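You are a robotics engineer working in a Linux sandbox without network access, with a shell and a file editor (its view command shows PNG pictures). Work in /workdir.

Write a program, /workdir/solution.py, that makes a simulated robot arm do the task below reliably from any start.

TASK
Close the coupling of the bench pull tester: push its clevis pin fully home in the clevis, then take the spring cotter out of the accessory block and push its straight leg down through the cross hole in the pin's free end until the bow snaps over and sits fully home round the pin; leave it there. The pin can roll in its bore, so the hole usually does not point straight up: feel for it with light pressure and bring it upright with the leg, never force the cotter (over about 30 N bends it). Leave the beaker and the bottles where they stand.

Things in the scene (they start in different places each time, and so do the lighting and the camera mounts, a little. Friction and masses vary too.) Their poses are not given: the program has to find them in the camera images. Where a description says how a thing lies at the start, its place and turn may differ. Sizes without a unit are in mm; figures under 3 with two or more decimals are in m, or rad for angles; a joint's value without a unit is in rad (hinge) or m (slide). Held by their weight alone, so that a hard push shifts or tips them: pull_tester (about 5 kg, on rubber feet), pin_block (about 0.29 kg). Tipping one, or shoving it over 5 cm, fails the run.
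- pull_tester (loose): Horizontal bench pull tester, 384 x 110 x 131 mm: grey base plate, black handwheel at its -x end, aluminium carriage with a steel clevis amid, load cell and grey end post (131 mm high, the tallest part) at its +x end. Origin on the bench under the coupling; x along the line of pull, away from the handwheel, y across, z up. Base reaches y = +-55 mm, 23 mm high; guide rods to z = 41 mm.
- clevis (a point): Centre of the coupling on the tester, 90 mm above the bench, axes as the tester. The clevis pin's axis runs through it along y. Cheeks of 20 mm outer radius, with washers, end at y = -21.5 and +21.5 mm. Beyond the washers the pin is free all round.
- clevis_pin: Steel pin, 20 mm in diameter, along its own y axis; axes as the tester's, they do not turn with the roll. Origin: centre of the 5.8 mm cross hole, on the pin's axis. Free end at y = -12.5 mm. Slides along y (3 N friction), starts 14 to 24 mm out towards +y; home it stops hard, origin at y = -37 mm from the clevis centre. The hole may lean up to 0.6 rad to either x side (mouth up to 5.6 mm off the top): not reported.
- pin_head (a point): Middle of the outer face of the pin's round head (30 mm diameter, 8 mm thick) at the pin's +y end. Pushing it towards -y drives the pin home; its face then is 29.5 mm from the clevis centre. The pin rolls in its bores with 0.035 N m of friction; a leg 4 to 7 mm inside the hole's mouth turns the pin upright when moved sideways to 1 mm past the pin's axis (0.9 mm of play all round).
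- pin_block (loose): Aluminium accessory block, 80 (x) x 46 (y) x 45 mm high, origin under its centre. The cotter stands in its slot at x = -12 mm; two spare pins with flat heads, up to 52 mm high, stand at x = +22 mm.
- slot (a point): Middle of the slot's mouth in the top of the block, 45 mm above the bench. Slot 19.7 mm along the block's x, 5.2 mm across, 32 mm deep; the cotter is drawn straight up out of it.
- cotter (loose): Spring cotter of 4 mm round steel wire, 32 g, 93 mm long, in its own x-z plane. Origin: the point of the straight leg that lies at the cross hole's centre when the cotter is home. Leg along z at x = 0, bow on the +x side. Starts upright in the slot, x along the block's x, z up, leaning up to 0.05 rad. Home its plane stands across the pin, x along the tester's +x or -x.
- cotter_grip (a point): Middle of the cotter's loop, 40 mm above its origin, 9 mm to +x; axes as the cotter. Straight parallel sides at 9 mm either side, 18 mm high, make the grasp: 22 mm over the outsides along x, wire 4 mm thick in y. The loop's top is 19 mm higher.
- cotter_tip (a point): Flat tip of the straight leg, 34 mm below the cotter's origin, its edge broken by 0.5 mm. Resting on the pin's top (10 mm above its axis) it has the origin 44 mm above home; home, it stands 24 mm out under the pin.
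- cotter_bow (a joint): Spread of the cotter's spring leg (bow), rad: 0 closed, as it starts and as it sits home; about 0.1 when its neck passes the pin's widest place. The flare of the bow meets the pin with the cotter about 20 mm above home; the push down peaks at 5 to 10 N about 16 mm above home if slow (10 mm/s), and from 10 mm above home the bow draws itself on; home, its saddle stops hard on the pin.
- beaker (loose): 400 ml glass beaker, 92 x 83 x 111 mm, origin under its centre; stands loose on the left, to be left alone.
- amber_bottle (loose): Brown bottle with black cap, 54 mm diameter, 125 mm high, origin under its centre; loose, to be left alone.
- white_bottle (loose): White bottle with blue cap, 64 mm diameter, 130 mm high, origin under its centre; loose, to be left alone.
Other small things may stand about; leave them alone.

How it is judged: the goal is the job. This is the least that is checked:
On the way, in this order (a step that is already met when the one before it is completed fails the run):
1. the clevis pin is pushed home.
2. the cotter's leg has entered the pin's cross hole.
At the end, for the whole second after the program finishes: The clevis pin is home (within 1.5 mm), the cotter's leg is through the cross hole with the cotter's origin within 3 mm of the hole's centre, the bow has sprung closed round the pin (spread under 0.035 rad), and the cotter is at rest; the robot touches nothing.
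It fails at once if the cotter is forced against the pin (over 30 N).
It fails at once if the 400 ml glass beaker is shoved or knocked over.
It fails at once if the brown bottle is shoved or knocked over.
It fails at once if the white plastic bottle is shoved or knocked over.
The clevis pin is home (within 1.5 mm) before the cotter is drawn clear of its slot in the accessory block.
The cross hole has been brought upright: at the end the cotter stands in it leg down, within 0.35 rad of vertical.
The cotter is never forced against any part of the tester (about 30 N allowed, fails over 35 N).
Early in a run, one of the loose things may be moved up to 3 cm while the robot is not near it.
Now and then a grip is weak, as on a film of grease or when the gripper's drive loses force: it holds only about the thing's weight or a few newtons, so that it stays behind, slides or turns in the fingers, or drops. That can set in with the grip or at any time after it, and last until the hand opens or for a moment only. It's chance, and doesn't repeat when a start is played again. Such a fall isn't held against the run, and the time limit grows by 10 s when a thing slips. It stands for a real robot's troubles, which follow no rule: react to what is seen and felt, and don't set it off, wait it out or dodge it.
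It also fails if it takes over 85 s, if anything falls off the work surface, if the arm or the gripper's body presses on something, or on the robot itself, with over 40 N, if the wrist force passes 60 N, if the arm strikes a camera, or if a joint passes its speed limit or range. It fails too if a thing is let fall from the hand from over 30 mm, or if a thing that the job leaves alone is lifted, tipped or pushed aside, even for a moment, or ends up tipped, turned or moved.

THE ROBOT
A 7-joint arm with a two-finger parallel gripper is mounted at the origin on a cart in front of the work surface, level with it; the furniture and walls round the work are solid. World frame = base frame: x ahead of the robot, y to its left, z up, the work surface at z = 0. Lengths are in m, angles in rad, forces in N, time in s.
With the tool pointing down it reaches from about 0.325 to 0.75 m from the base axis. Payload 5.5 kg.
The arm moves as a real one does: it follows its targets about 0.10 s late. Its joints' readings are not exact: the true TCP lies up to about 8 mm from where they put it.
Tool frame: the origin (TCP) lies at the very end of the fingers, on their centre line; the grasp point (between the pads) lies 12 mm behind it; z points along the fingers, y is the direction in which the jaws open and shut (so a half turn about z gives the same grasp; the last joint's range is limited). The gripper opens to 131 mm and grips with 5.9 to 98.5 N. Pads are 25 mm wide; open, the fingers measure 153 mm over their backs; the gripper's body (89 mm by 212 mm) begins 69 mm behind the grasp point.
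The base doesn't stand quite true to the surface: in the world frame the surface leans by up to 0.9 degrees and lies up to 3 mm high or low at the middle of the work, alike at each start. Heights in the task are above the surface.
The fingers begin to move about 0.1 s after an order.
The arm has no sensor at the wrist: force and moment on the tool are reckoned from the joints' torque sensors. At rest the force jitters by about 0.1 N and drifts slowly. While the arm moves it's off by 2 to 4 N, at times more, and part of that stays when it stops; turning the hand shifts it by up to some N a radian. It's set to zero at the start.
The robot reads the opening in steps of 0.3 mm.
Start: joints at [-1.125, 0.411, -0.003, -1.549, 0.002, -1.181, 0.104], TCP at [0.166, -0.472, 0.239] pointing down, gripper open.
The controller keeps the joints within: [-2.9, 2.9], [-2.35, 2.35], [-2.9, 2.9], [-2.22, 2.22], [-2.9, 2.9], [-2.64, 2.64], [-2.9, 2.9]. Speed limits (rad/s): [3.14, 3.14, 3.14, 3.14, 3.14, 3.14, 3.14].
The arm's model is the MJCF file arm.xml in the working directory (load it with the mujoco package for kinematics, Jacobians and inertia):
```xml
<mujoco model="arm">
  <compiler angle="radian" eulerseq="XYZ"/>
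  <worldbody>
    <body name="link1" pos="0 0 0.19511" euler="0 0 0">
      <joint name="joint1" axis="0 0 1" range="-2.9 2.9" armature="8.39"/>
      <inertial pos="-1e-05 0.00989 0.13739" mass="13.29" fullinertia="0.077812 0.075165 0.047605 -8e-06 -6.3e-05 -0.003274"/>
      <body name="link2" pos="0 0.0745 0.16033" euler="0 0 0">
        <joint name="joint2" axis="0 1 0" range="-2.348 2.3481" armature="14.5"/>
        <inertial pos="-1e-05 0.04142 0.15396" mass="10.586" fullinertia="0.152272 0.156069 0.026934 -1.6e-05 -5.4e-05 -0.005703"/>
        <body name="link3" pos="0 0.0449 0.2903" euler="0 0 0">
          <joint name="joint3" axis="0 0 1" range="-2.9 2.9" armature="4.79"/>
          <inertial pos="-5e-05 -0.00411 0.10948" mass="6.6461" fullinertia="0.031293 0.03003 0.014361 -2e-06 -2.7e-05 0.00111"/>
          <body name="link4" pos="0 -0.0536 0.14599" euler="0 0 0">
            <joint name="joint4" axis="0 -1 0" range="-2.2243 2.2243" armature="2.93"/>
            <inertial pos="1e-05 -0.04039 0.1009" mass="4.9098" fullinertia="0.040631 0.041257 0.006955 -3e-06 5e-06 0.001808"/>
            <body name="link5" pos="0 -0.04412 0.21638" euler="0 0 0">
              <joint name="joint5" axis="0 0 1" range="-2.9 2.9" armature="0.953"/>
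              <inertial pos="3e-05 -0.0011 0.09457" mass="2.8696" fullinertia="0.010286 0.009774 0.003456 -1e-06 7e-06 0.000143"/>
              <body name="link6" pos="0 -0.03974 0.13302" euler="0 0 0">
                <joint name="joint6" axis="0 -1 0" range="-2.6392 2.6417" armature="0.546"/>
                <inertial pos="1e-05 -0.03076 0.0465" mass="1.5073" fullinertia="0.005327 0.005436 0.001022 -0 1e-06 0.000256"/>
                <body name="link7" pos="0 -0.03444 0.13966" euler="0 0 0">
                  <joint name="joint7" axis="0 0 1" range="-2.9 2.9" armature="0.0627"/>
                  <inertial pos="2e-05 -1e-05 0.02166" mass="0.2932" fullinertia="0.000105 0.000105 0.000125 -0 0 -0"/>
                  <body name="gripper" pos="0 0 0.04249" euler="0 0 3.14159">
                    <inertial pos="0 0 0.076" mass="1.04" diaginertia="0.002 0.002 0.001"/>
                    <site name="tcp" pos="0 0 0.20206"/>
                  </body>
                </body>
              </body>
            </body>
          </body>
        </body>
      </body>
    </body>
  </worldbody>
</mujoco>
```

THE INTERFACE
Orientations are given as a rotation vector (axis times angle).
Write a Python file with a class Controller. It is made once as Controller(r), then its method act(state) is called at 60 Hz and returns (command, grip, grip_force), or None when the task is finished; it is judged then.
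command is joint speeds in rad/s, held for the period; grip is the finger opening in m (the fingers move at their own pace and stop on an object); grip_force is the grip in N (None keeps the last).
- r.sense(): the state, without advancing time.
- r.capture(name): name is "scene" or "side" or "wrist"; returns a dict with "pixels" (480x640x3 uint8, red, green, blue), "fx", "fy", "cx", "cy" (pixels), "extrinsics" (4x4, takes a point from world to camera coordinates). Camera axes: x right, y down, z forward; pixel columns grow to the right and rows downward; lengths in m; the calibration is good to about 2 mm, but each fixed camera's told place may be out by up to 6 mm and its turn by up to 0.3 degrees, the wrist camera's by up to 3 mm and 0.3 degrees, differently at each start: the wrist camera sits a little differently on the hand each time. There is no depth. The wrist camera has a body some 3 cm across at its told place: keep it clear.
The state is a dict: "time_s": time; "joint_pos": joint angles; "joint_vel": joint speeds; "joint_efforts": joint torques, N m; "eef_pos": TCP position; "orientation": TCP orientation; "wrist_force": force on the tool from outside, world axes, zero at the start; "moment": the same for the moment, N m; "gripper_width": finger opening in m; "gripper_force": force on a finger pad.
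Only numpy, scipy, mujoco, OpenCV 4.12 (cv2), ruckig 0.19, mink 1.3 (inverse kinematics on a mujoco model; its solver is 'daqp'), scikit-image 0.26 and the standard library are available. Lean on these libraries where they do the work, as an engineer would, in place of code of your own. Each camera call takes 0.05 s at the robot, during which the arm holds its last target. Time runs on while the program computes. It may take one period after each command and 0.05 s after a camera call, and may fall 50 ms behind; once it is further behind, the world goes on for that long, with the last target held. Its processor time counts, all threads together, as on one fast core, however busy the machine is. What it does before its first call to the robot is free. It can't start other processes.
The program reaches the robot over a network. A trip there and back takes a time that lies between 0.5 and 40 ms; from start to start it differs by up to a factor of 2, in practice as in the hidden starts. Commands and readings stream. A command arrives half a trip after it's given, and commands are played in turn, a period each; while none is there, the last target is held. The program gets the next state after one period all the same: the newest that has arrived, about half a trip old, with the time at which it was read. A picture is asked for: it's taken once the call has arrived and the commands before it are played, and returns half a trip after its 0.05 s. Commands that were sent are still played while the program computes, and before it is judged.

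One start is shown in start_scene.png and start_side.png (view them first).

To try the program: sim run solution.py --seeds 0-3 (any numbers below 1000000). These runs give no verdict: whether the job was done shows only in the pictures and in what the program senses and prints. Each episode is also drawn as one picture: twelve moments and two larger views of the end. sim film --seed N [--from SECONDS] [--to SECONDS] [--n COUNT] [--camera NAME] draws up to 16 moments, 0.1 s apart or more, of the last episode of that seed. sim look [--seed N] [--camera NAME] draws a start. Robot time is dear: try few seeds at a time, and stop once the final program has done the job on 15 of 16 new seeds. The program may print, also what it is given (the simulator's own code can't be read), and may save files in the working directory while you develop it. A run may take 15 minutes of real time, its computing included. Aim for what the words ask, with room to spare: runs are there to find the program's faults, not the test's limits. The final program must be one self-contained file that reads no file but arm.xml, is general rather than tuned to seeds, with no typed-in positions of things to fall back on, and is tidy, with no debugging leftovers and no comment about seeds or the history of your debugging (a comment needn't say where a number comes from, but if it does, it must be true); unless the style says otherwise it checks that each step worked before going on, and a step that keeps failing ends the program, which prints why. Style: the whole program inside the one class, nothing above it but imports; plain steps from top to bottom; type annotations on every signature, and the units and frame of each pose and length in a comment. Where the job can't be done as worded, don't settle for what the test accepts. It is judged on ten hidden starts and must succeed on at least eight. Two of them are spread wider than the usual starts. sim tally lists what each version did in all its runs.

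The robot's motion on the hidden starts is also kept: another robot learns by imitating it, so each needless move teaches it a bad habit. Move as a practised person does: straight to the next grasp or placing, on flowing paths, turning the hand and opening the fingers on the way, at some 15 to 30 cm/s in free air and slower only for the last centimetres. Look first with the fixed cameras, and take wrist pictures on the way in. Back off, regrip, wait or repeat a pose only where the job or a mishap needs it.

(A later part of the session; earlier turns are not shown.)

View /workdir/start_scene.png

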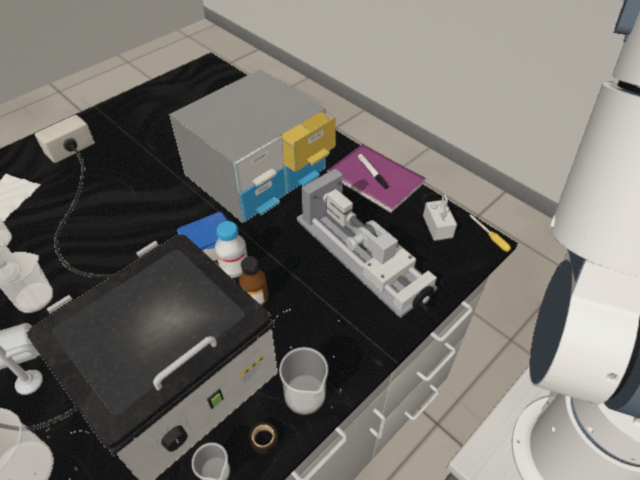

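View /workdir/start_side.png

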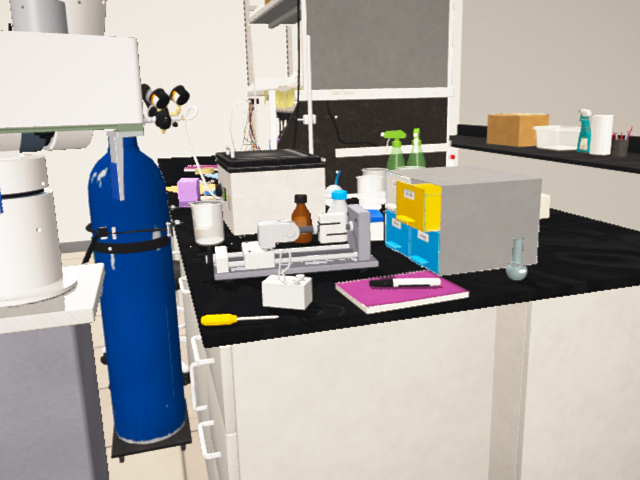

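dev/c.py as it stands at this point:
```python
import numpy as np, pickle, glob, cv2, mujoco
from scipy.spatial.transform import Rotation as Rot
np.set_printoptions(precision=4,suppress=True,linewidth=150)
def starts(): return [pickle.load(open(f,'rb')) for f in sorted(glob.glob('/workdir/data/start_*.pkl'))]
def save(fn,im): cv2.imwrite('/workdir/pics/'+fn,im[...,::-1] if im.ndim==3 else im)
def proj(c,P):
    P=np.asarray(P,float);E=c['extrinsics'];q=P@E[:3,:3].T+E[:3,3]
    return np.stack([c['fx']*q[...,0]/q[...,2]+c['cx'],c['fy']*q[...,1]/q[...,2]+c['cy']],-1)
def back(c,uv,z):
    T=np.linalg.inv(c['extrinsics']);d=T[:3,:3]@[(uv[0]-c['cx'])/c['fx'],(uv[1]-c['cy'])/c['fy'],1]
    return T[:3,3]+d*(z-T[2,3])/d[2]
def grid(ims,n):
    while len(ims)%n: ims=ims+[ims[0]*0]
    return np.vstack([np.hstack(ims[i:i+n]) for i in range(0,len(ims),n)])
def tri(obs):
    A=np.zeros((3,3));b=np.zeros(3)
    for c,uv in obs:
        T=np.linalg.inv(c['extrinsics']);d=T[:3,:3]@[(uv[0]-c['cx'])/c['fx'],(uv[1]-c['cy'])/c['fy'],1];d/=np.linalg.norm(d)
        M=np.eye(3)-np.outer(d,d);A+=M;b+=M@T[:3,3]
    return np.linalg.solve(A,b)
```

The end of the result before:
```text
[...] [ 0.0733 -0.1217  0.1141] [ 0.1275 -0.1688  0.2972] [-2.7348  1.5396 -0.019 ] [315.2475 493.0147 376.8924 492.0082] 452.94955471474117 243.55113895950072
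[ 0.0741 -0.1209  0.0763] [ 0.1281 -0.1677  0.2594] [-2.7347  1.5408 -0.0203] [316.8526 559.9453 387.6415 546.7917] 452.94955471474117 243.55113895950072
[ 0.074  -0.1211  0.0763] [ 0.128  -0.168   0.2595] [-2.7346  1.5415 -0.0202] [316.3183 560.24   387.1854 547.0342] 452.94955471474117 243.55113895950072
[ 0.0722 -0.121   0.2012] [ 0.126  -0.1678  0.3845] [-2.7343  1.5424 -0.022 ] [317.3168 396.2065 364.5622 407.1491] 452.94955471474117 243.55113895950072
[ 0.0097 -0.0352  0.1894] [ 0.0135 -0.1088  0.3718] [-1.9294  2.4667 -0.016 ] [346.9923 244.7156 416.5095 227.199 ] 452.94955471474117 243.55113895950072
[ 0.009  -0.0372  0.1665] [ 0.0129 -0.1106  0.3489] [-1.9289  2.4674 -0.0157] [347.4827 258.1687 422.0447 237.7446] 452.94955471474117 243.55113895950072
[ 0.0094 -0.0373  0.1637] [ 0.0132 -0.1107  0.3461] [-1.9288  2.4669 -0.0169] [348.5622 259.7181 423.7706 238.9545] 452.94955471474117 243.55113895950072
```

```bash
cd /workdir/dev; cat > a.py <<'E'
from c import *
A=pickle.load(open('../data/survey1.pkl','rb'))['pics']
P=[p for p in A if p['name']=='wrist']
O=np.array([0.5136,-0.0142,-0.0011]);yaw=-0.2434;R=Rot.from_euler('z',yaw).as_matrix()
o=[]
for p in P[:6]:
    im=p['pixels'].copy()
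    for uv in proj(p,O+np.array([[0,-.037,.1],[-.05,-.04,.063],[-.09,.04,.063],[.124,.0125,.12]])@R.T): cv2.circle(im,tuple(uv.astype(int)),4,(255,0,0))
    cv2.circle(im,tuple(proj(p,[0.5873, -0.1066,  0.0439]).astype(int)),4,(0,255,0))
    o.append(im)
save('a.png',grid(o,3))
E
python a.py; sim film --seed 0 --from 0 --to 11 --n 12 --camera scene
```

View /workdir/pics/a.png

```text
picture: /workdir/dev/pics/part_0_0.png
```

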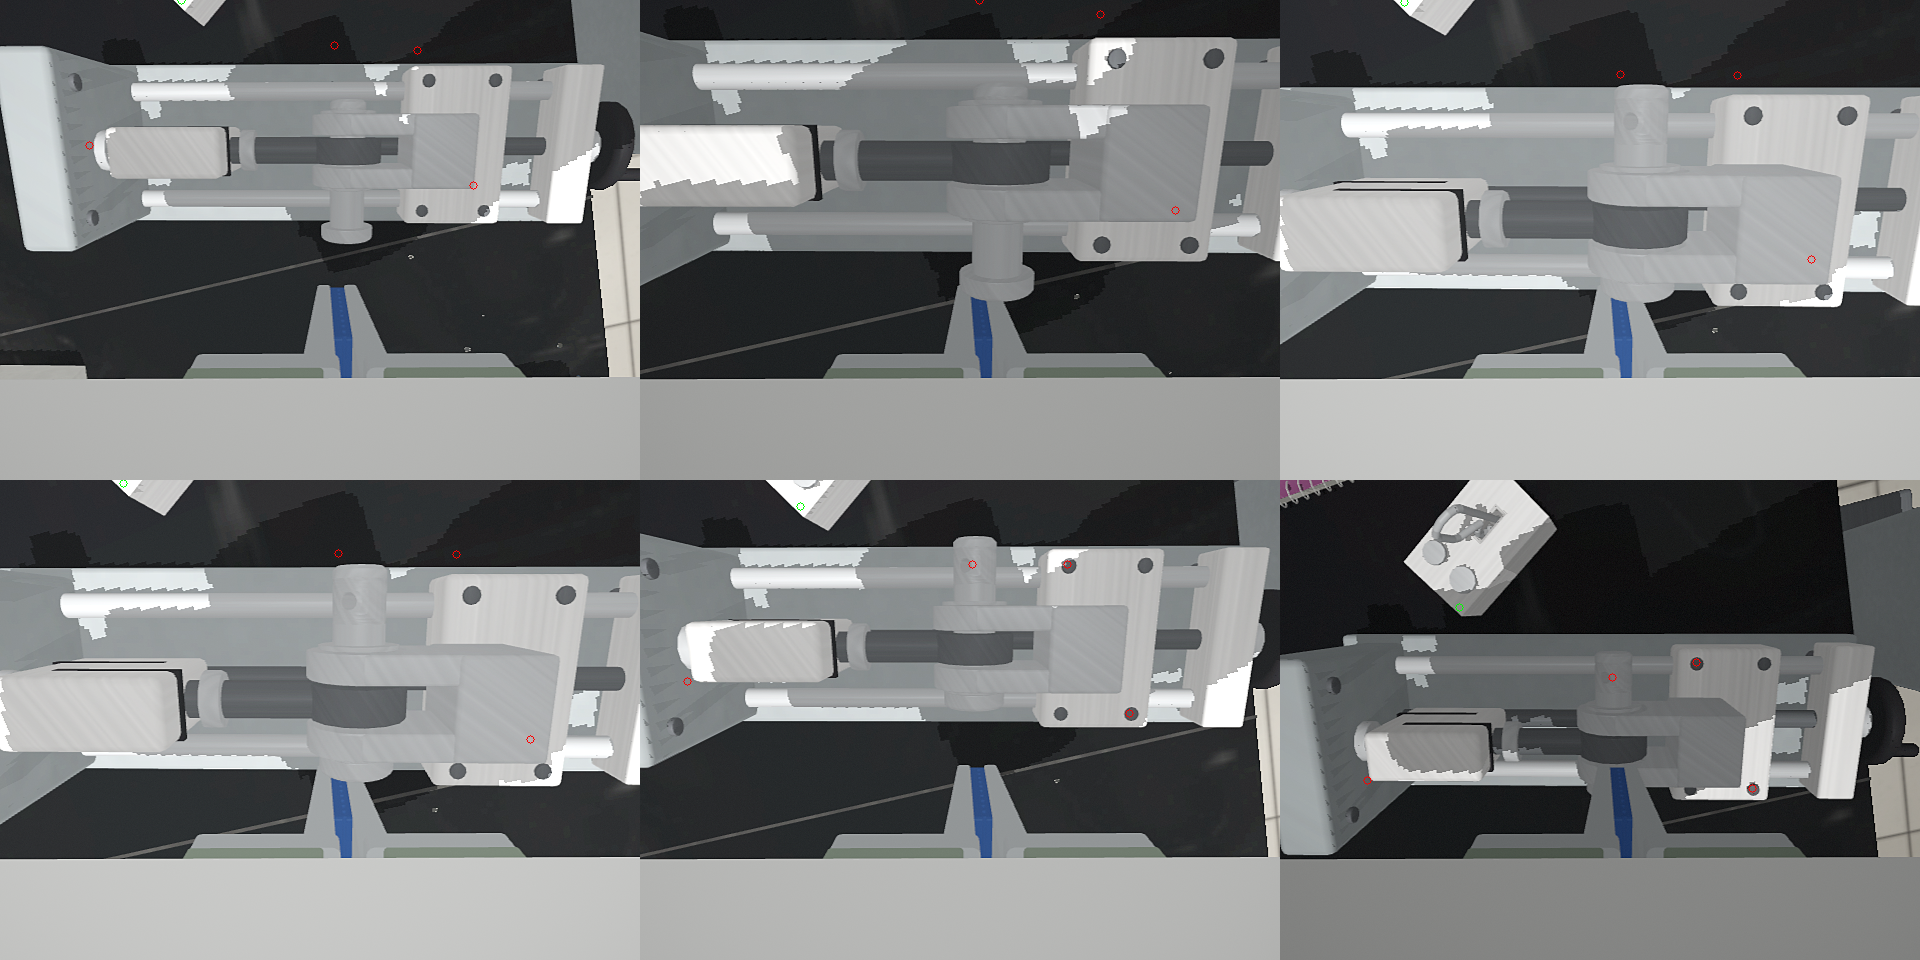

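```bash
cd /workdir; rm -rf dev/pics; sim film --seed 0 --from 7 --to 9.4 --n 12 --camera side; cd dev; python -c "
from c import *
d=pickle.load(open('../data/survey1.pkl','rb'))
print([round(p['st']['time_s'],2) for p in d['pics']])
for l in [l for l in d['log'] if 7<l['time_s']<9.5][::6]: print('%.3f'%l['time_s'],(l['eef_pos']*1000).round(2),l['wrist_force'].round(1),round(l['gripper_force'],1))
"; ls ../pics
```

```text
picture: /workdir/pics/part_0_0.png
[4.05, 5.37, 7.04, 7.82, 8.96, 10.12, 11.72, 11.78, 11.82, 12.9, 14.03, 14.88, 16.88, 16.94, 16.99, 18.58, 18.64, 18.7, 19.83, 21.1]
7.058 [527.41  37.34  81.03] [ 2.  19.  -1.7] 9.3
7.158 [527.41  37.35  81.03] [ 2.  19.1 -1.5] 9.3
7.258 [527.41  37.35  81.03] [ 2.1 19.2 -1.7] 9.3
7.358 [527.21  37.56  81.08] [ 2.6 11.4 -3. ] 6.2
7.458 [527.09  37.63  81.12] [ 3.9  9.  -3.9] 5.4
7.558 [527.1   37.63  81.12] [ 4.5  9.6 -3.6] 5.5
7.658 [527.09  37.62  81.13] [ 4.8  9.8 -3.8] 5.5
7.758 [527.09  37.63  81.12] [ 4.8 10.  -3.9] 5.5
7.917 [527.08  37.64  81.11] [ 4.9 10.1 -3.8] 5.5
8.017 [526.75  37.67  81.73] [ 7.5 10.2 -6.2] 5.9
8.117 [525.63  37.85  86.94] [ 6.3  9.8 -7.1] 6.1
8.217 [525.03  37.63  98.84] [ 4.   8.7 -5.2] 4.7
8.317 [524.25  34.15 113.6 ] [ 2.8 -3.3  0.7] 0.0
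8.417 [525.58  35.64 125.31] [ 1.7 -1.6  0.9] 0.0
8.517 [526.18  36.62 129.94] [ 3.4 -1.8  0.3] 0.0
8.617 [525.41  37.44 129.89] [ 2.5 -2.1 -1.4] 0.0
8.717 [525.76  37.97 130.27] [ 2.7 -1.7 -0.5] 0.0
8.817 [525.93  38.19 130.44] [ 2.4 -1.1 -0.7] 0.0
8.975 [526.1   38.41 130.58] [ 2.4 -1.9 -0.3] 0.0
9.075 [526.1   38.45 130.58] [ 1.9 -2.2 -0.4] 0.0
9.175 [525.55  38.41 131.15] [ 2.3 -0.8 -0.6] 0.0
9.275 [525.05  33.15 135.56] [2.8 0.5 1.2] 0.0
9.375 [521.72  18.12 139.22] [ 1.9 -1.4 -0.5] 0.0
9.475 [518.88   1.36 142.64] [ 4.1 -3.3 -1. ] 0.0
a.png
b.png
film_17_0.png
film_18_0.png
look_1.png
look_2.png
look_3.png
look_4.png
look_5.png
o.png
part_0_0.png
s.png
```

View /workdir/pics/part_0_0.png

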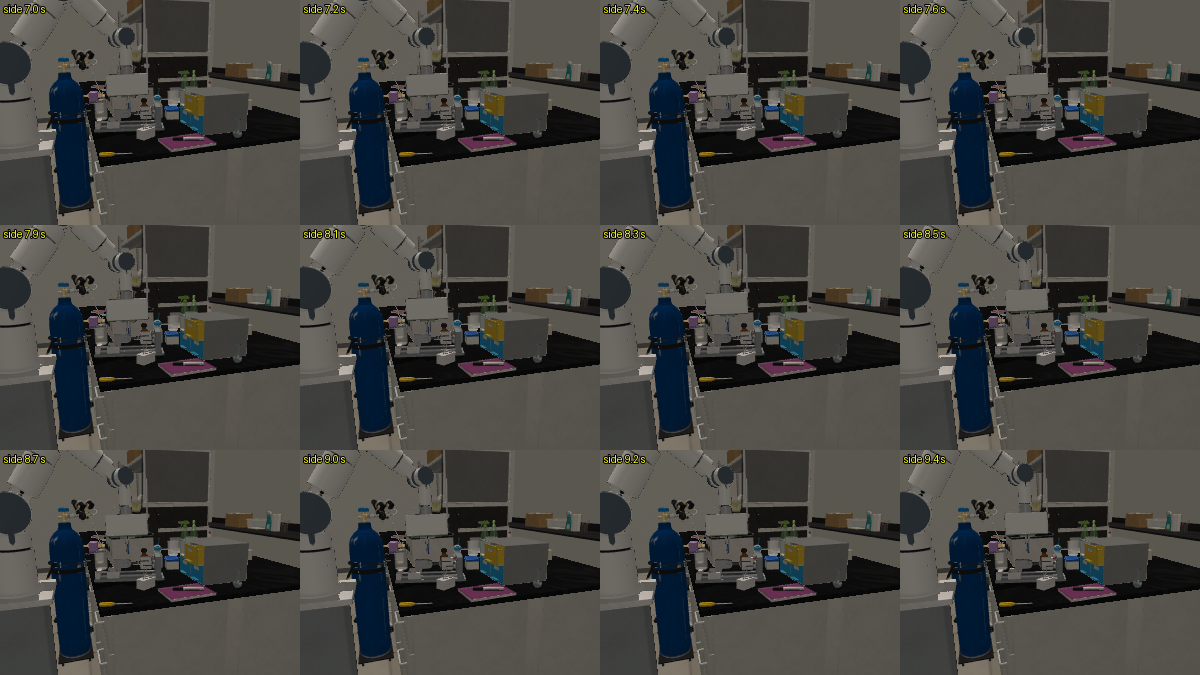

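```bash
cd /workdir/dev; cat > vis.py <<'E'
from c import *
import itertools,time
def shape(parts,step=3.0):
    xml='';rows=[];tones=[]
    for g,(kind,tone,a,b,r) in enumerate(parts):
        a,b=np.array(a,float),np.array(b,float);tones.append(tone)
        f=lambda v:' '.join(str(x/1000) for x in np.ravel(v))
        if kind=='box':
            c,h=(a+b)/2,(b-a)/2
            xml+=f'<geom type="box" pos="{f(c)}" size="{f(h)}"/>'
            for i,s,t in itertools.product(range(3),(-1,1),(-1,1)):
                T,A,B=np.roll(np.eye(3),-i,0)*[[1],[s],[t]]
                for u in np.linspace(-1,1,int(2*h[i]/step)+3)[1:-1]: rows.append([*(c+(u*T+A+B)*(h-r)),*T,*A,*B,r,g])
        else:
            xml+=f'<geom type="{kind}" fromto="{f([a,b])}" size="{r/1000}"/>'
            L=np.linalg.norm(b-a);T=(b-a)/L
            for u,s in itertools.product(np.linspace(0,1,int(L/step)+3)[1:-1],(-1,1)): rows.append([*(a+u*(b-a)),*(s*T),*np.zeros(6),r,g])
            if kind=='cylinder':
                e=np.cross(T,[.6,.64,.48]);e/=np.linalg.norm(e)
                for w,(p,s) in itertools.product(np.linspace(0,2*np.pi,max(16,int(6.3*r/step)),endpoint=False),((a,-1),(b,1))):
                    B=np.cos(w)*e+np.sin(w)*np.cross(T,e);rows.append([*(p+r*B),*np.cross(T,B),*(s*T),*B,0,g])
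    m=mujoco.MjModel.from_xml_string(f'<mujoco><worldbody>{xml}</worldbody></mujoco>');d=mujoco.MjData(m);mujoco.mj_forward(m,d)
    r=np.array(rows)
    return dict(m=m,d=d,P=r[:,:3]/1000,T=r[:,3:6],A=r[:,6:9],B=r[:,9:12],r=r[:,12]/1000,g=r[:,13].astype(int),tone=np.array(tones+[-1]))
def cast(sh,eye,pts):
    v=pts-eye;v/=np.linalg.norm(v,axis=1)[:,None];n=len(v);g=np.zeros(n,np.int32);d=np.zeros(n)
    mujoco.mj_multiRay(sh['m'],sh['d'],eye,v.ravel(),None,1,-1,g,d,None,n,10.)
    return g,eye+v*d[:,None]
def app(T,P): return P@T[:3,:3].T+T[:3,3]
def pose(x,y,z,yaw):
    T=np.eye(4);T[:3,:3]=Rot.from_euler('z',yaw).as_matrix();T[:3,3]=x,y,z;return T
def nudge(T,x):
    D=np.eye(4);D[:3,:3]=Rot.from_rotvec(x[3:]).as_matrix();D[:3,3]=x[:3];return T@D
def contour(sh,c,T,idx=None):
    eye=np.linalg.inv(c['extrinsics']@T)[:3,3]
    v=sh['P']-eye;n=np.cross(sh['T'],v);n/=np.linalg.norm(n,axis=1)[:,None]
    n*=np.where((n*(sh['A']+sh['B'])).sum(1)<0,-1,1)[:,None]
    q=sh['P']+n*sh['r'][:,None]
    if idx is not None: return q[idx],n[idx]
    k=np.flatnonzero((sh['A']*v).sum(1)*(sh['B']*v).sum(1)<=0)
    gi,_=cast(sh,eye,q[k]-.0012*n[k]);go,hit=cast(sh,eye,q[k]+.0015*n[k])
    pol=(sh['tone'][gi]-sh['tone'][go])/2
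    ok=(gi==sh['g'][k])&(abs(pol)==1)&((go<0)|(np.linalg.norm(hit-eye,axis=1)>np.linalg.norm(q[k]-eye,axis=1)-.001))
    k=k[ok];return q[k],n[k],pol[ok],k
def gray(c):
    if 'gray' not in c: c['gray']=c['pixels'].min(2).astype(np.float32)
    return c['gray']
def samp(im,uv):
    u=uv.astype(np.float32);return cv2.remap(im,u[...,0],u[...,1],cv2.INTER_LINEAR,borderMode=cv2.BORDER_REPLICATE)
def edges(c,T,q,n,pol,L):
    uv=proj(c,app(T,q));d=proj(c,app(T,q+n*1e-4))-uv;d/=np.linalg.norm(d,axis=1)[:,None]
    s=np.arange(-L-1.5,L+1.6,.5);I=samp(gray(c),uv[:,None]+s[:,None]*d[:,None])
    G=(I[:,:-4]-I[:,4:])*pol[:,None];S=G/(I[:,:-4]+I[:,4:]+20);s=s[2:-2]
    j=np.argmax((S*np.exp(-.5*(s/L)**2))[:,1:-1],1)+1;i=np.arange(len(j))
    w=np.clip(S[i,j]/.2,0,1)**2
    jj=np.clip(j[:,None]+np.arange(-4,5),0,len(s)-1);g=G[i[:,None],jj];g=np.maximum(g-.5*g.max(1)[:,None],0)+1e-9
    off=(g*s[jj]).sum(1)/g.sum(1)
    lim=350 if c['name']=='wrist' else 475
    w*=(uv[:,0]>4)&(uv[:,0]<635)&(uv[:,1]>4)&(uv[:,1]<lim)
    return uv+off[:,None]*d,d,w
def fit(sh,c,T,sig,Ls=(10,6,3,2,2)):
    x=np.zeros(6);T0=T
    for L in Ls:
        T=nudge(T0,x);q,n,pol,k=contour(sh,c,T);e,d,w=edges(c,T,q,n,pol,L)
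        res=lambda x:((proj(c,app(nudge(T0,x),q))-e)*d).sum(1)
        r=res(x);J=np.stack([(res(x+1e-5*u)-r)/1e-5 for u in np.eye(6)],1);dx=np.zeros(6)
        for _ in range(4):
            W=w/(1+((r+J@dx)/(L/4))**2)**2*.3
            dx=-np.linalg.solve(J.T*W@J+np.diag(1/sig**2),J.T*W@r+x/sig**2)
        x=x+dx
    r=r+J@dx
    return nudge(T0,x),dict(q=q,e=e,d=d,w=w,r=r,k=k)
def draw(c,T,o,f=3):
    im=cv2.resize(c['pixels'],None,fx=f,fy=f,interpolation=cv2.INTER_CUBIC)
    for uv,w,r in zip(proj(c,app(T,o['q'])),o['w'],o['r']):
        cv2.circle(im,tuple(((uv+.5)*f).astype(int)),1,(0,0,255) if w<.3 else (0,255,0) if abs(r)<.7 else (255,0,0),-1)
    return im
G0=dict(bx0=-169,bx1=186,bz0=11,br=2,px0=141,px1=165,py=50,pr=2.5,ex0=-159,ex1=-135,ey=50,ez=57,er=1.5,kx0=-101,kx1=-39,ky=48,kz=61,kr=2,cx0=-66,cx1=-34,cy=19,cyi=9,cz=110,eyer=18,eyey=8,rodr=7.5,n0=45,n1=53,nr=11,l0=64,l1=124,ly=12.5,lz1=120,lz0=55,lr=2.5,sr=5,sz=35,b0=-50,b1=-90,by=40,bz=63,bR=3.7,gy=35)
def tester(G):
    g=type('G',(),G);Y='cylinder'
    p=[('box',1,(g.bx0,-55,g.bz0),(g.bx1,55,23),g.br),('box',1,(g.px0,-g.py,20),(g.px1,g.py,131),g.pr),('box',1,(g.ex0,-g.ey,20),(g.ex1,g.ey,g.ez),g.er),
    ('box',1,(g.kx0,-g.ky,24),(g.kx1,g.ky,g.kz),g.kr),('box',1,(g.cx0,-g.cy,60),(g.cx1,g.cy,g.cz),1),
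    (Y,-1,(0,-g.eyey,90),(0,g.eyey,90),g.eyer),(Y,-1,(10,0,90),(140,0,90),g.rodr),(Y,1,(g.n0,0,90),(g.n1,0,90),g.nr),('box',1,(g.l0,-g.ly,g.lz0),(g.l1,g.ly,g.lz1),g.lr),
    (Y,-1,(-140,0,g.sz),(145,0,g.sz),g.sr),(Y,0,(0,-49.5,90),(0,53,90),10),(Y,0,(0,21.5,90),(0,53,90),15),(Y,0,(127,0,90),(142,0,90),11),(Y,0,(-199,0,40),(-160,0,40),30)]
    for s in (-1,1):
        a,b=sorted((s*g.cyi,s*g.cy))
        p+=[('box',1,(g.cx1-1,a,70),(0,b,110),0),(Y,1,(0,a,90),(0,b,90),20),(Y,1,(-140,s*g.gy,35),(145,s*g.gy,35),6),(Y,-1,(g.b0,s*g.by,60),(g.b0,s*g.by,g.bz),g.bR),(Y,-1,(g.b1,s*g.by,60),(g.b1,s*g.by,g.bz),g.bR)]
    return p
E
cat > a.py <<'E'
from vis import *
P=pickle.load(open('../data/survey0.pkl','rb'))['pics']
sh=shape(tester(G0));T=pose(0.5136,-0.0142,-0.0011,-.2434);o=[]
for i in (13,14,15,18,19,20):
    t=time.time();T1,r=fit(sh,P[i],T,np.array([.01,.01,.01,.02,.02,.05]));print(time.time()-t,T1[:3,3],Rot.from_matrix(T1[:3,:3]).as_euler('xyz'))
    o.append(draw(P[i],T1,r,2)[:720])
save('a.png',grid(o,2))
E
python a.py
```

View /workdir/pics/a.png

```text
0.0281069278717041 [ 0.5143 -0.0125 -0.0023] [ 0.0085  0.0045 -0.2426]
0.027507305145263672 [ 0.5129 -0.0128 -0.0019] [ 0.0065  0.0168 -0.2445]
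0.02225780487060547 [ 0.5156 -0.0137  0.0009] [ 0.0113 -0.0174 -0.2453]
0.022722244262695312 [ 0.5154 -0.0156  0.0033] [ 0.0101 -0.0134 -0.2532]
0.021925926208496094 [ 0.5143 -0.0131 -0.0022] [ 0.0016 -0.0184 -0.2378]
0.021959543228149414 [ 0.517  -0.0175 -0.0028] [ 0.0033  0.0041 -0.2435]
```

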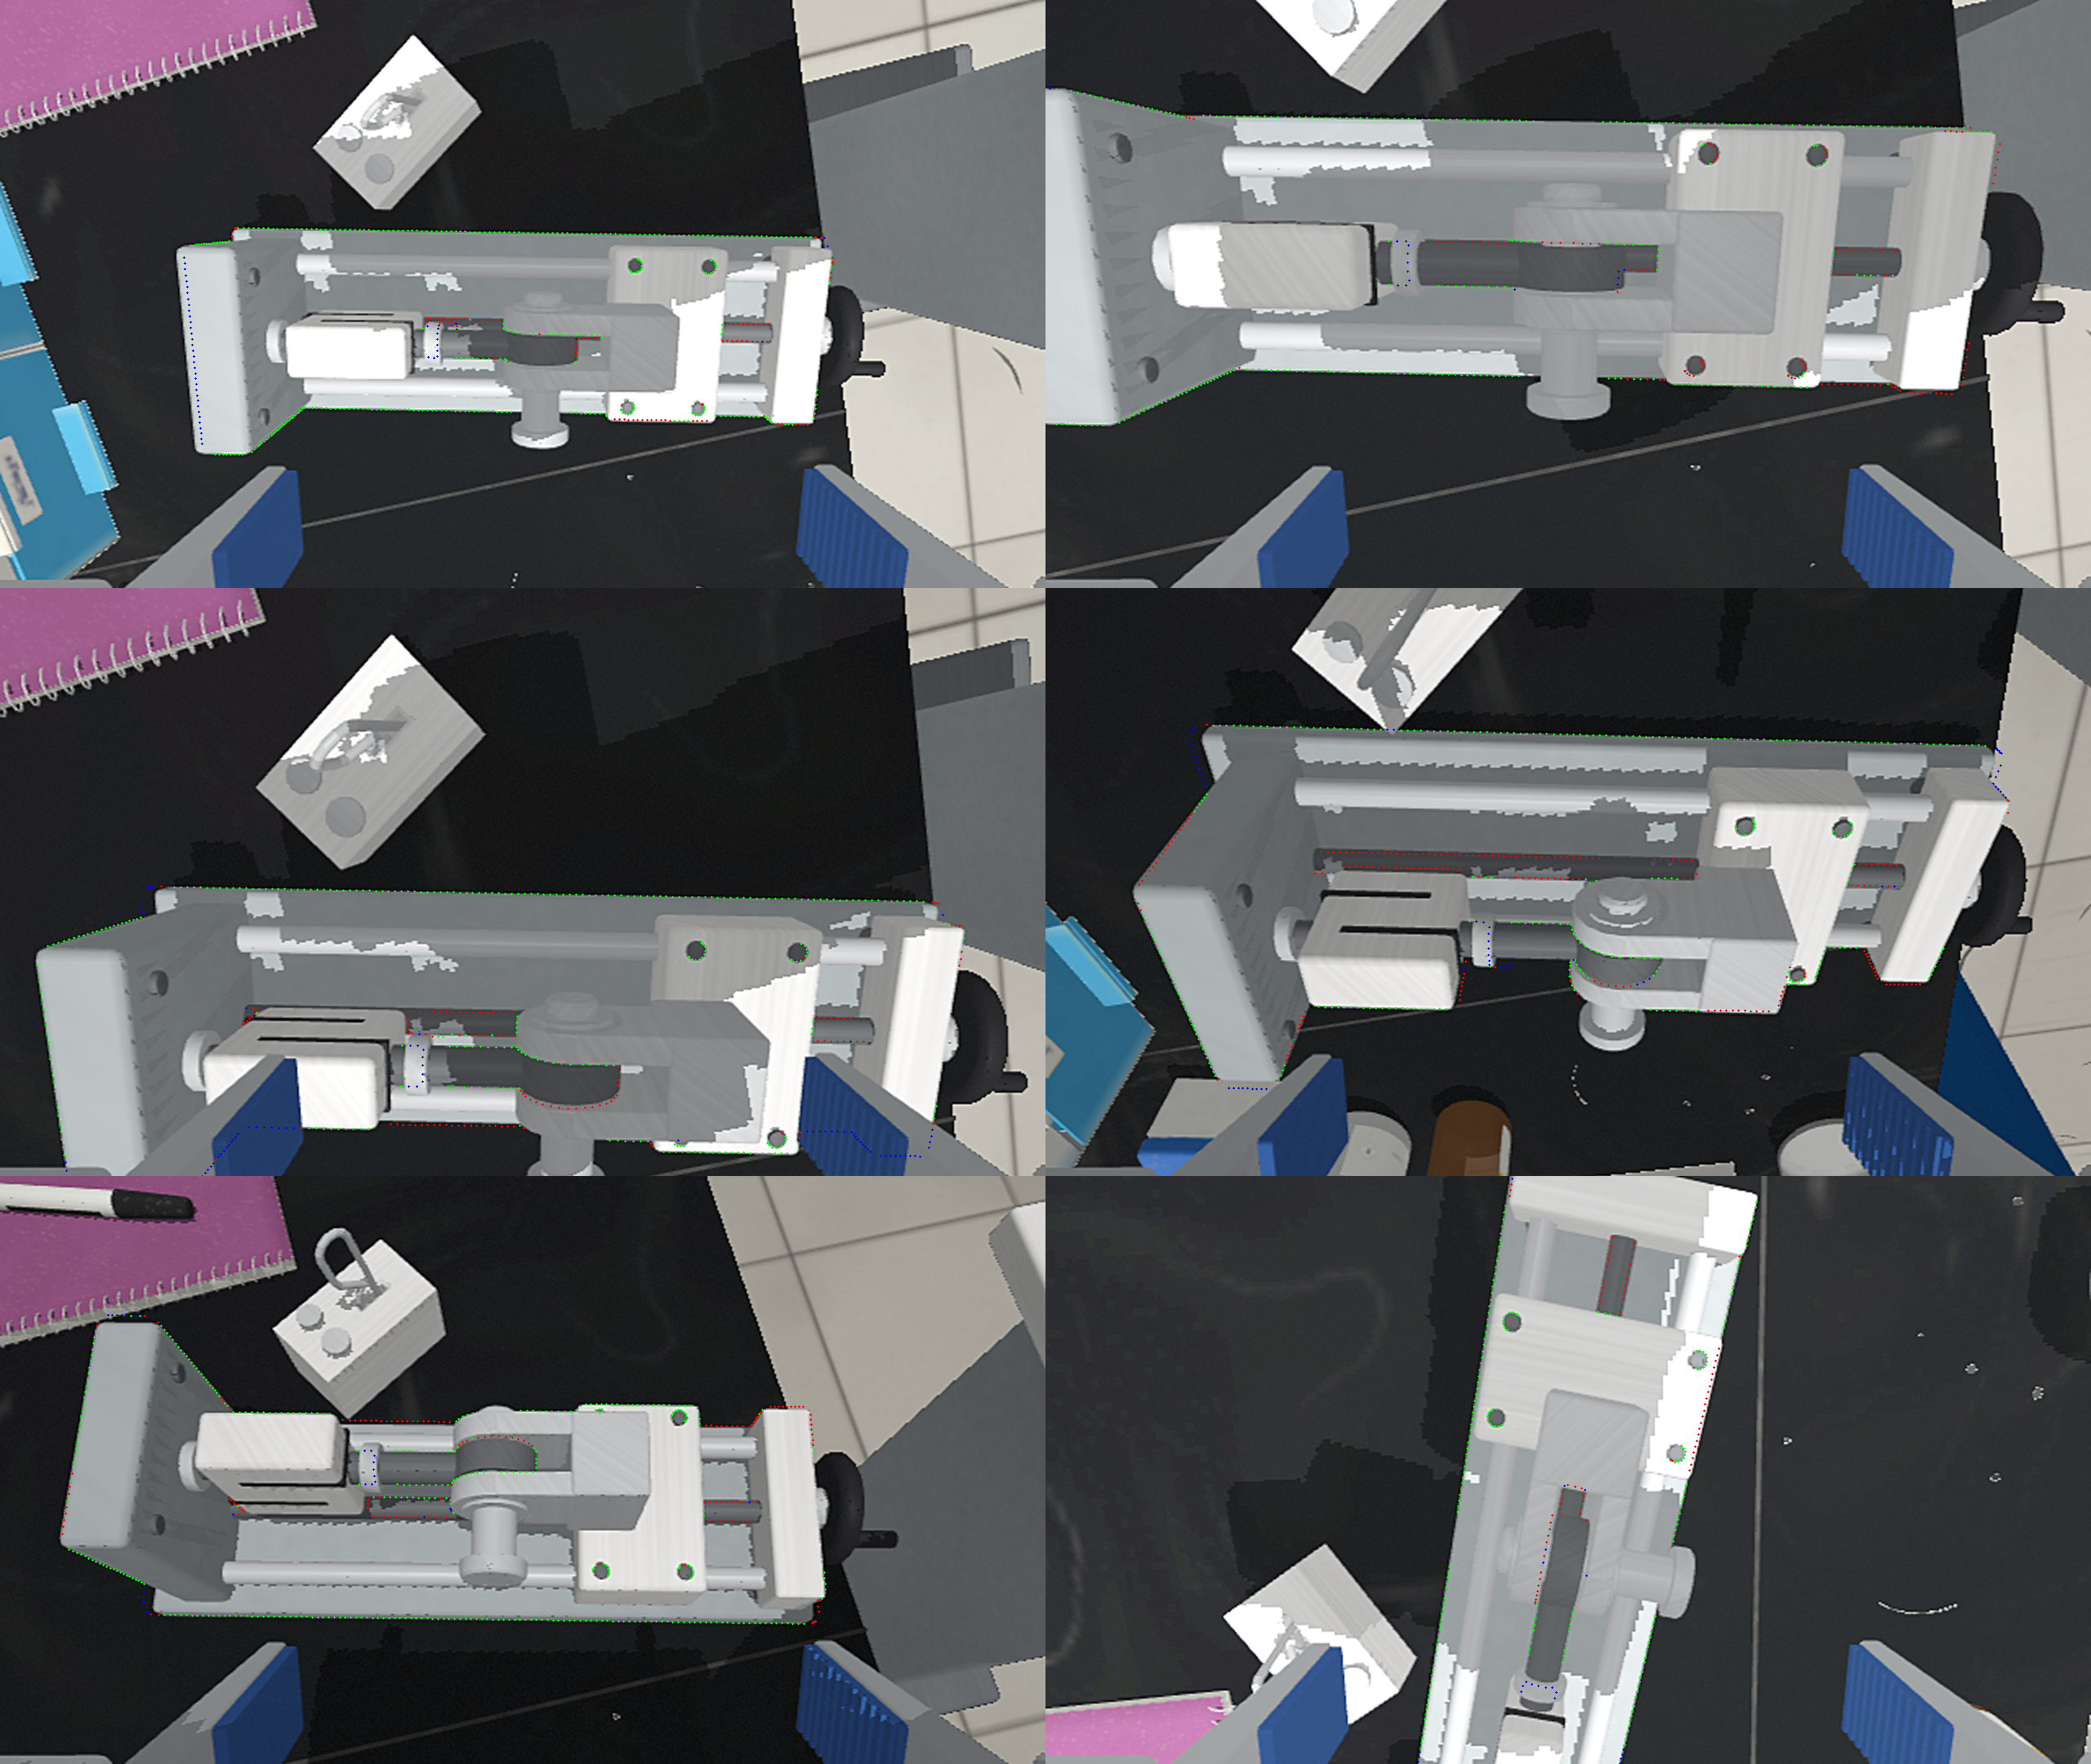

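```bash
cd /workdir/dev; python - <<'E'
s=open('vis.py').read()
s=s.replace("def shape(parts,step=3.0):","def shape(parts,step=3.0,ref=None):").replace("        f=lambda v","        _,_,a0,b0,r0=(ref or parts)[g];a0,b0=np.array(a0,float),np.array(b0,float)\n        f=lambda v")
s=s.replace("int(2*h[i]/step)","int((b0-a0)[i]/step)").replace("int(L/step)","int(np.linalg.norm(b0-a0)/step)").replace("int(6.3*r/step)","int(6.3*r0/step)")
open('vis.py','w').write(s)
s=open('c.py').read()
s=s.replace("""    return np.stack([c['fx']*q[...,0]/q[...,2]+c['cx'],c['fy']*q[...,1]/q[...,2]+c['cy']],-1)""","""    u=q[...,:2]/q[...,2:];u=u*(1+c.get('k1',0)*(u*u).sum(-1)[...,None])
    return u*[c['fx'],c['fy']]+[c['cx'],c['cy']]""")
open('c.py','w').write(s)
E
cat > ba.py <<'E'
from vis import *
import json
P0=pickle.load(open('../data/survey0.pkl','rb'))['pics']
P1=[p for p in pickle.load(open('../data/survey1.pkl','rb'))['pics'] if p['name']=='wrist']
Ta=pose(0.5136,-0.0142,-0.0011,-.2434);Tb=nudge(Ta,np.array([-.0065,.0185,0,0,0,0]))
V=[(P0[i],0) for i in range(13,21)]+[(P1[i],1) for i in range(4)]+[(P1[i],0) for i in (4,5,11,12)]
G=dict(G0,px1=168,n0=52,n1=59,bx1=181,bx0=-166,sr=5.7,eyer=17,l1=121);names=list(G)
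nG=len(names);x=np.zeros(nG+4+6+12+6*len(V))
sig=np.r_[[3]*nG,4,4,4,.05,[.004]*3,[.008]*3,([.01]*3+[.02]*3)*2,([.0006]*3+[.0015]*3)*len(V)]
def cam(i,x):
    c=dict(V[i][0]);k=x[nG:nG+4];c['fx']+=k[0];c['fy']+=k[0];c['cx']+=k[1];c['cy']+=k[2];c['k1']=k[3]
    c['extrinsics']=nudge(np.eye(4),x[nG+4:nG+10])@c['extrinsics']
    j=V[i][1];T=nudge(nudge((Ta,Tb)[j],x[nG+10+6*j:nG+16+6*j]),x[nG+22+6*i:nG+28+6*i]);return c,T
ref=tester(G)
geo=lambda x:{n:G[n]+x[i] for i,n in enumerate(names)}
for v in V: gray(v[0])
for it,L in enumerate((8,8,6,5,4,3,3,2,2,2)):
    sh=shape(tester(geo(x)),ref=ref);shs=[shape(tester(geo(x+.01*np.eye(len(x))[j])),ref=ref) for j in range(nG)]
    Js=[];rs=[];ws=[];outs=[]
    for i in range(len(V)):
        c,T=cam(i,x);q,n,pol,k=contour(sh,c,T);e,d,w=edges(c,T,q,n,pol,L)
        f=lambda c,T,q:((proj(c,app(T,q))-e)*d).sum(1)
        r=f(c,T,q);J=np.zeros((len(r),len(x)))
        for j in range(nG): J[:,j]=(f(c,T,contour(shs[j],c,T,k)[0])-r)/.01
        for j in [*range(nG,nG+22),*range(nG+22+6*i,nG+28+6*i)]: J[:,j]=(f(*cam(i,x+1e-5*np.eye(len(x))[j]),q)-r)/1e-5
        Js.append(J);rs.append(r);ws.append(w);outs.append(dict(q=q,w=w,r=r))
    J,r,w=np.vstack(Js),np.hstack(rs),np.hstack(ws);dx=x*0
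    for _ in range(5):
        W=w/(1+((r+J@dx)/(L/3))**2)**2*2
        H=J.T*W@J+np.diag(1/sig**2);dx=-np.linalg.solve(H,J.T*W@r+x/sig**2)
    x=x+dx;print(L,np.median(abs(r[w>.5])))
sd=np.sqrt(np.diag(np.linalg.inv(H)))
print({n:(round(float(v),2),round(float(sd[i]),2)) for i,(n,v) in enumerate(geo(x).items())})
print('intr',x[nG:nG+4],sd[nG:nG+4]);print('handeye',x[nG+4:nG+10]);print(x[nG+10:nG+22].reshape(-1,6));print(x[nG+22:].reshape(-1,6)*1000)
json.dump(geo(x),open('G.json','w'))
save('a.png',grid([draw(*cam(i,x),outs[i],2)[:720] for i in (1,5,10,13,15,6)],2))
E
python ba.py
```

View /workdir/pics/a.png

```text
8 1.6747219108605607
8 0.16711800853074252
6 0.12035100997106012
5 0.1116685431531531
4 0.10797046572326847
3 0.10448180171707089
3 0.10220419495736918
2 0.1010040522949716
2 0.09923085818212304
2 0.09872049325365755
{'bx0': (-164.58, 0.38), 'bx1': (185.33, 0.31), 'bz0': (7.56, 0.3), 'br': (4.37, 0.25), 'px0': (141.15, 2.99), 'px1': (167.14, 2.39), 'py': (50.52, 0.7), 'pr': (8.5, 1.55), 'ex0': (-159.11, 0.24), 'ex1': (-133.66, 0.36), 'ey': (50.15, 0.13), 'ez': (54.74, 0.36), 'er': (4.03, 0.63), 'kx0': (-100.89, 0.15), 'kx1': (-39.4, 0.25), 'ky': (48.97, 0.09), 'kz': (58.54, 0.41), 'kr': (1.78, 0.54), 'cx0': (-66.66, 0.24), 'cx1': (-32.79, 0.12), 'cy': (18.91, 0.08), 'cyi': (8.86, 0.05), 'cz': (110.99, 0.22), 'eyer': (18.76, 0.08), 'eyey': (6.7, 0.05), 'rodr': (7.49, 0.03), 'n0': (52.5, 0.15), 'n1': (59.89, 0.1), 'nr': (11.34, 0.1), 'l0': (65.96, 0.24), 'l1': (124.27, 0.25), 'ly': (13.05, 0.34), 'lz1': (121.32, 0.38), 'lz0': (58.61, 0.43), 'lr': (3.95, 1.1), 'sr': (6.0, 0.02), 'sz': (34.34, 0.13), 'b0': (-49.95, 0.09), 'b1': (-89.98, 0.11), 'by': (40.0, 0.04), 'bz': (61.71, 0.14), 'bR': (3.83, 0.02), 'gy': (35.0, 3.0)}
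intr [ 1.4138 -0.9911 -0.07   -0.0007] [1.1249 0.7912 0.7042 0.0015]
handeye [ 0.0021  0.0039  0.0015 -0.0027 -0.0038  0.0072]
[[-0.0004 -0.0036 -0.0005  0.0056  0.007   0.0088]
 [-0.0012 -0.0066 -0.0002  0.0068  0.0066  0.008 ]]
[[ 0.1726  0.3063 -0.136   0.0317  0.1343  0.852 ]
 [-0.1994 -0.1112  0.1245 -0.5303 -0.0902 -0.0147]
 [ 0.1389 -0.0005  0.1618  0.214  -0.2175 -0.031 ]
 [ 0.1007 -0.3313  0.5113  0.0013  0.1097  0.522 ]
 [ 0.1089  0.2562 -0.1524  0.7526 -0.0998 -0.4488]
 [ 0.8665 -0.007   0.1799  0.622   0.3046 -0.363 ]
 [-0.9226 -0.2963 -1.1814 -1.6571  0.1535  0.5393]
 [-0.3007  0.292   0.0764  0.6026  0.1826 -0.8802]
 [ 0.0707  0.2314 -0.1918 -0.8071  0.2678  0.5234]
 [-0.1059 -0.0526  0.058  -0.653   0.1872 -0.0742]
 [ 0.0366 -0.1286  0.0884  1.0101 -0.529  -0.2865]
 [-0.0059 -0.0739  0.0449  0.488   0.1112 -0.118 ]
 [-0.2734 -0.19    0.165  -0.382  -0.3931 -0.3809]
 [-0.0546 -0.0602  0.0355  0.2206  0.3349 -0.1473]
 [ 0.1982  0.1232  0.0119  0.0646 -0.0418  0.3348]
 [ 0.1632  0.006   0.2017  0.0917 -0.3383  0.0665]]
```

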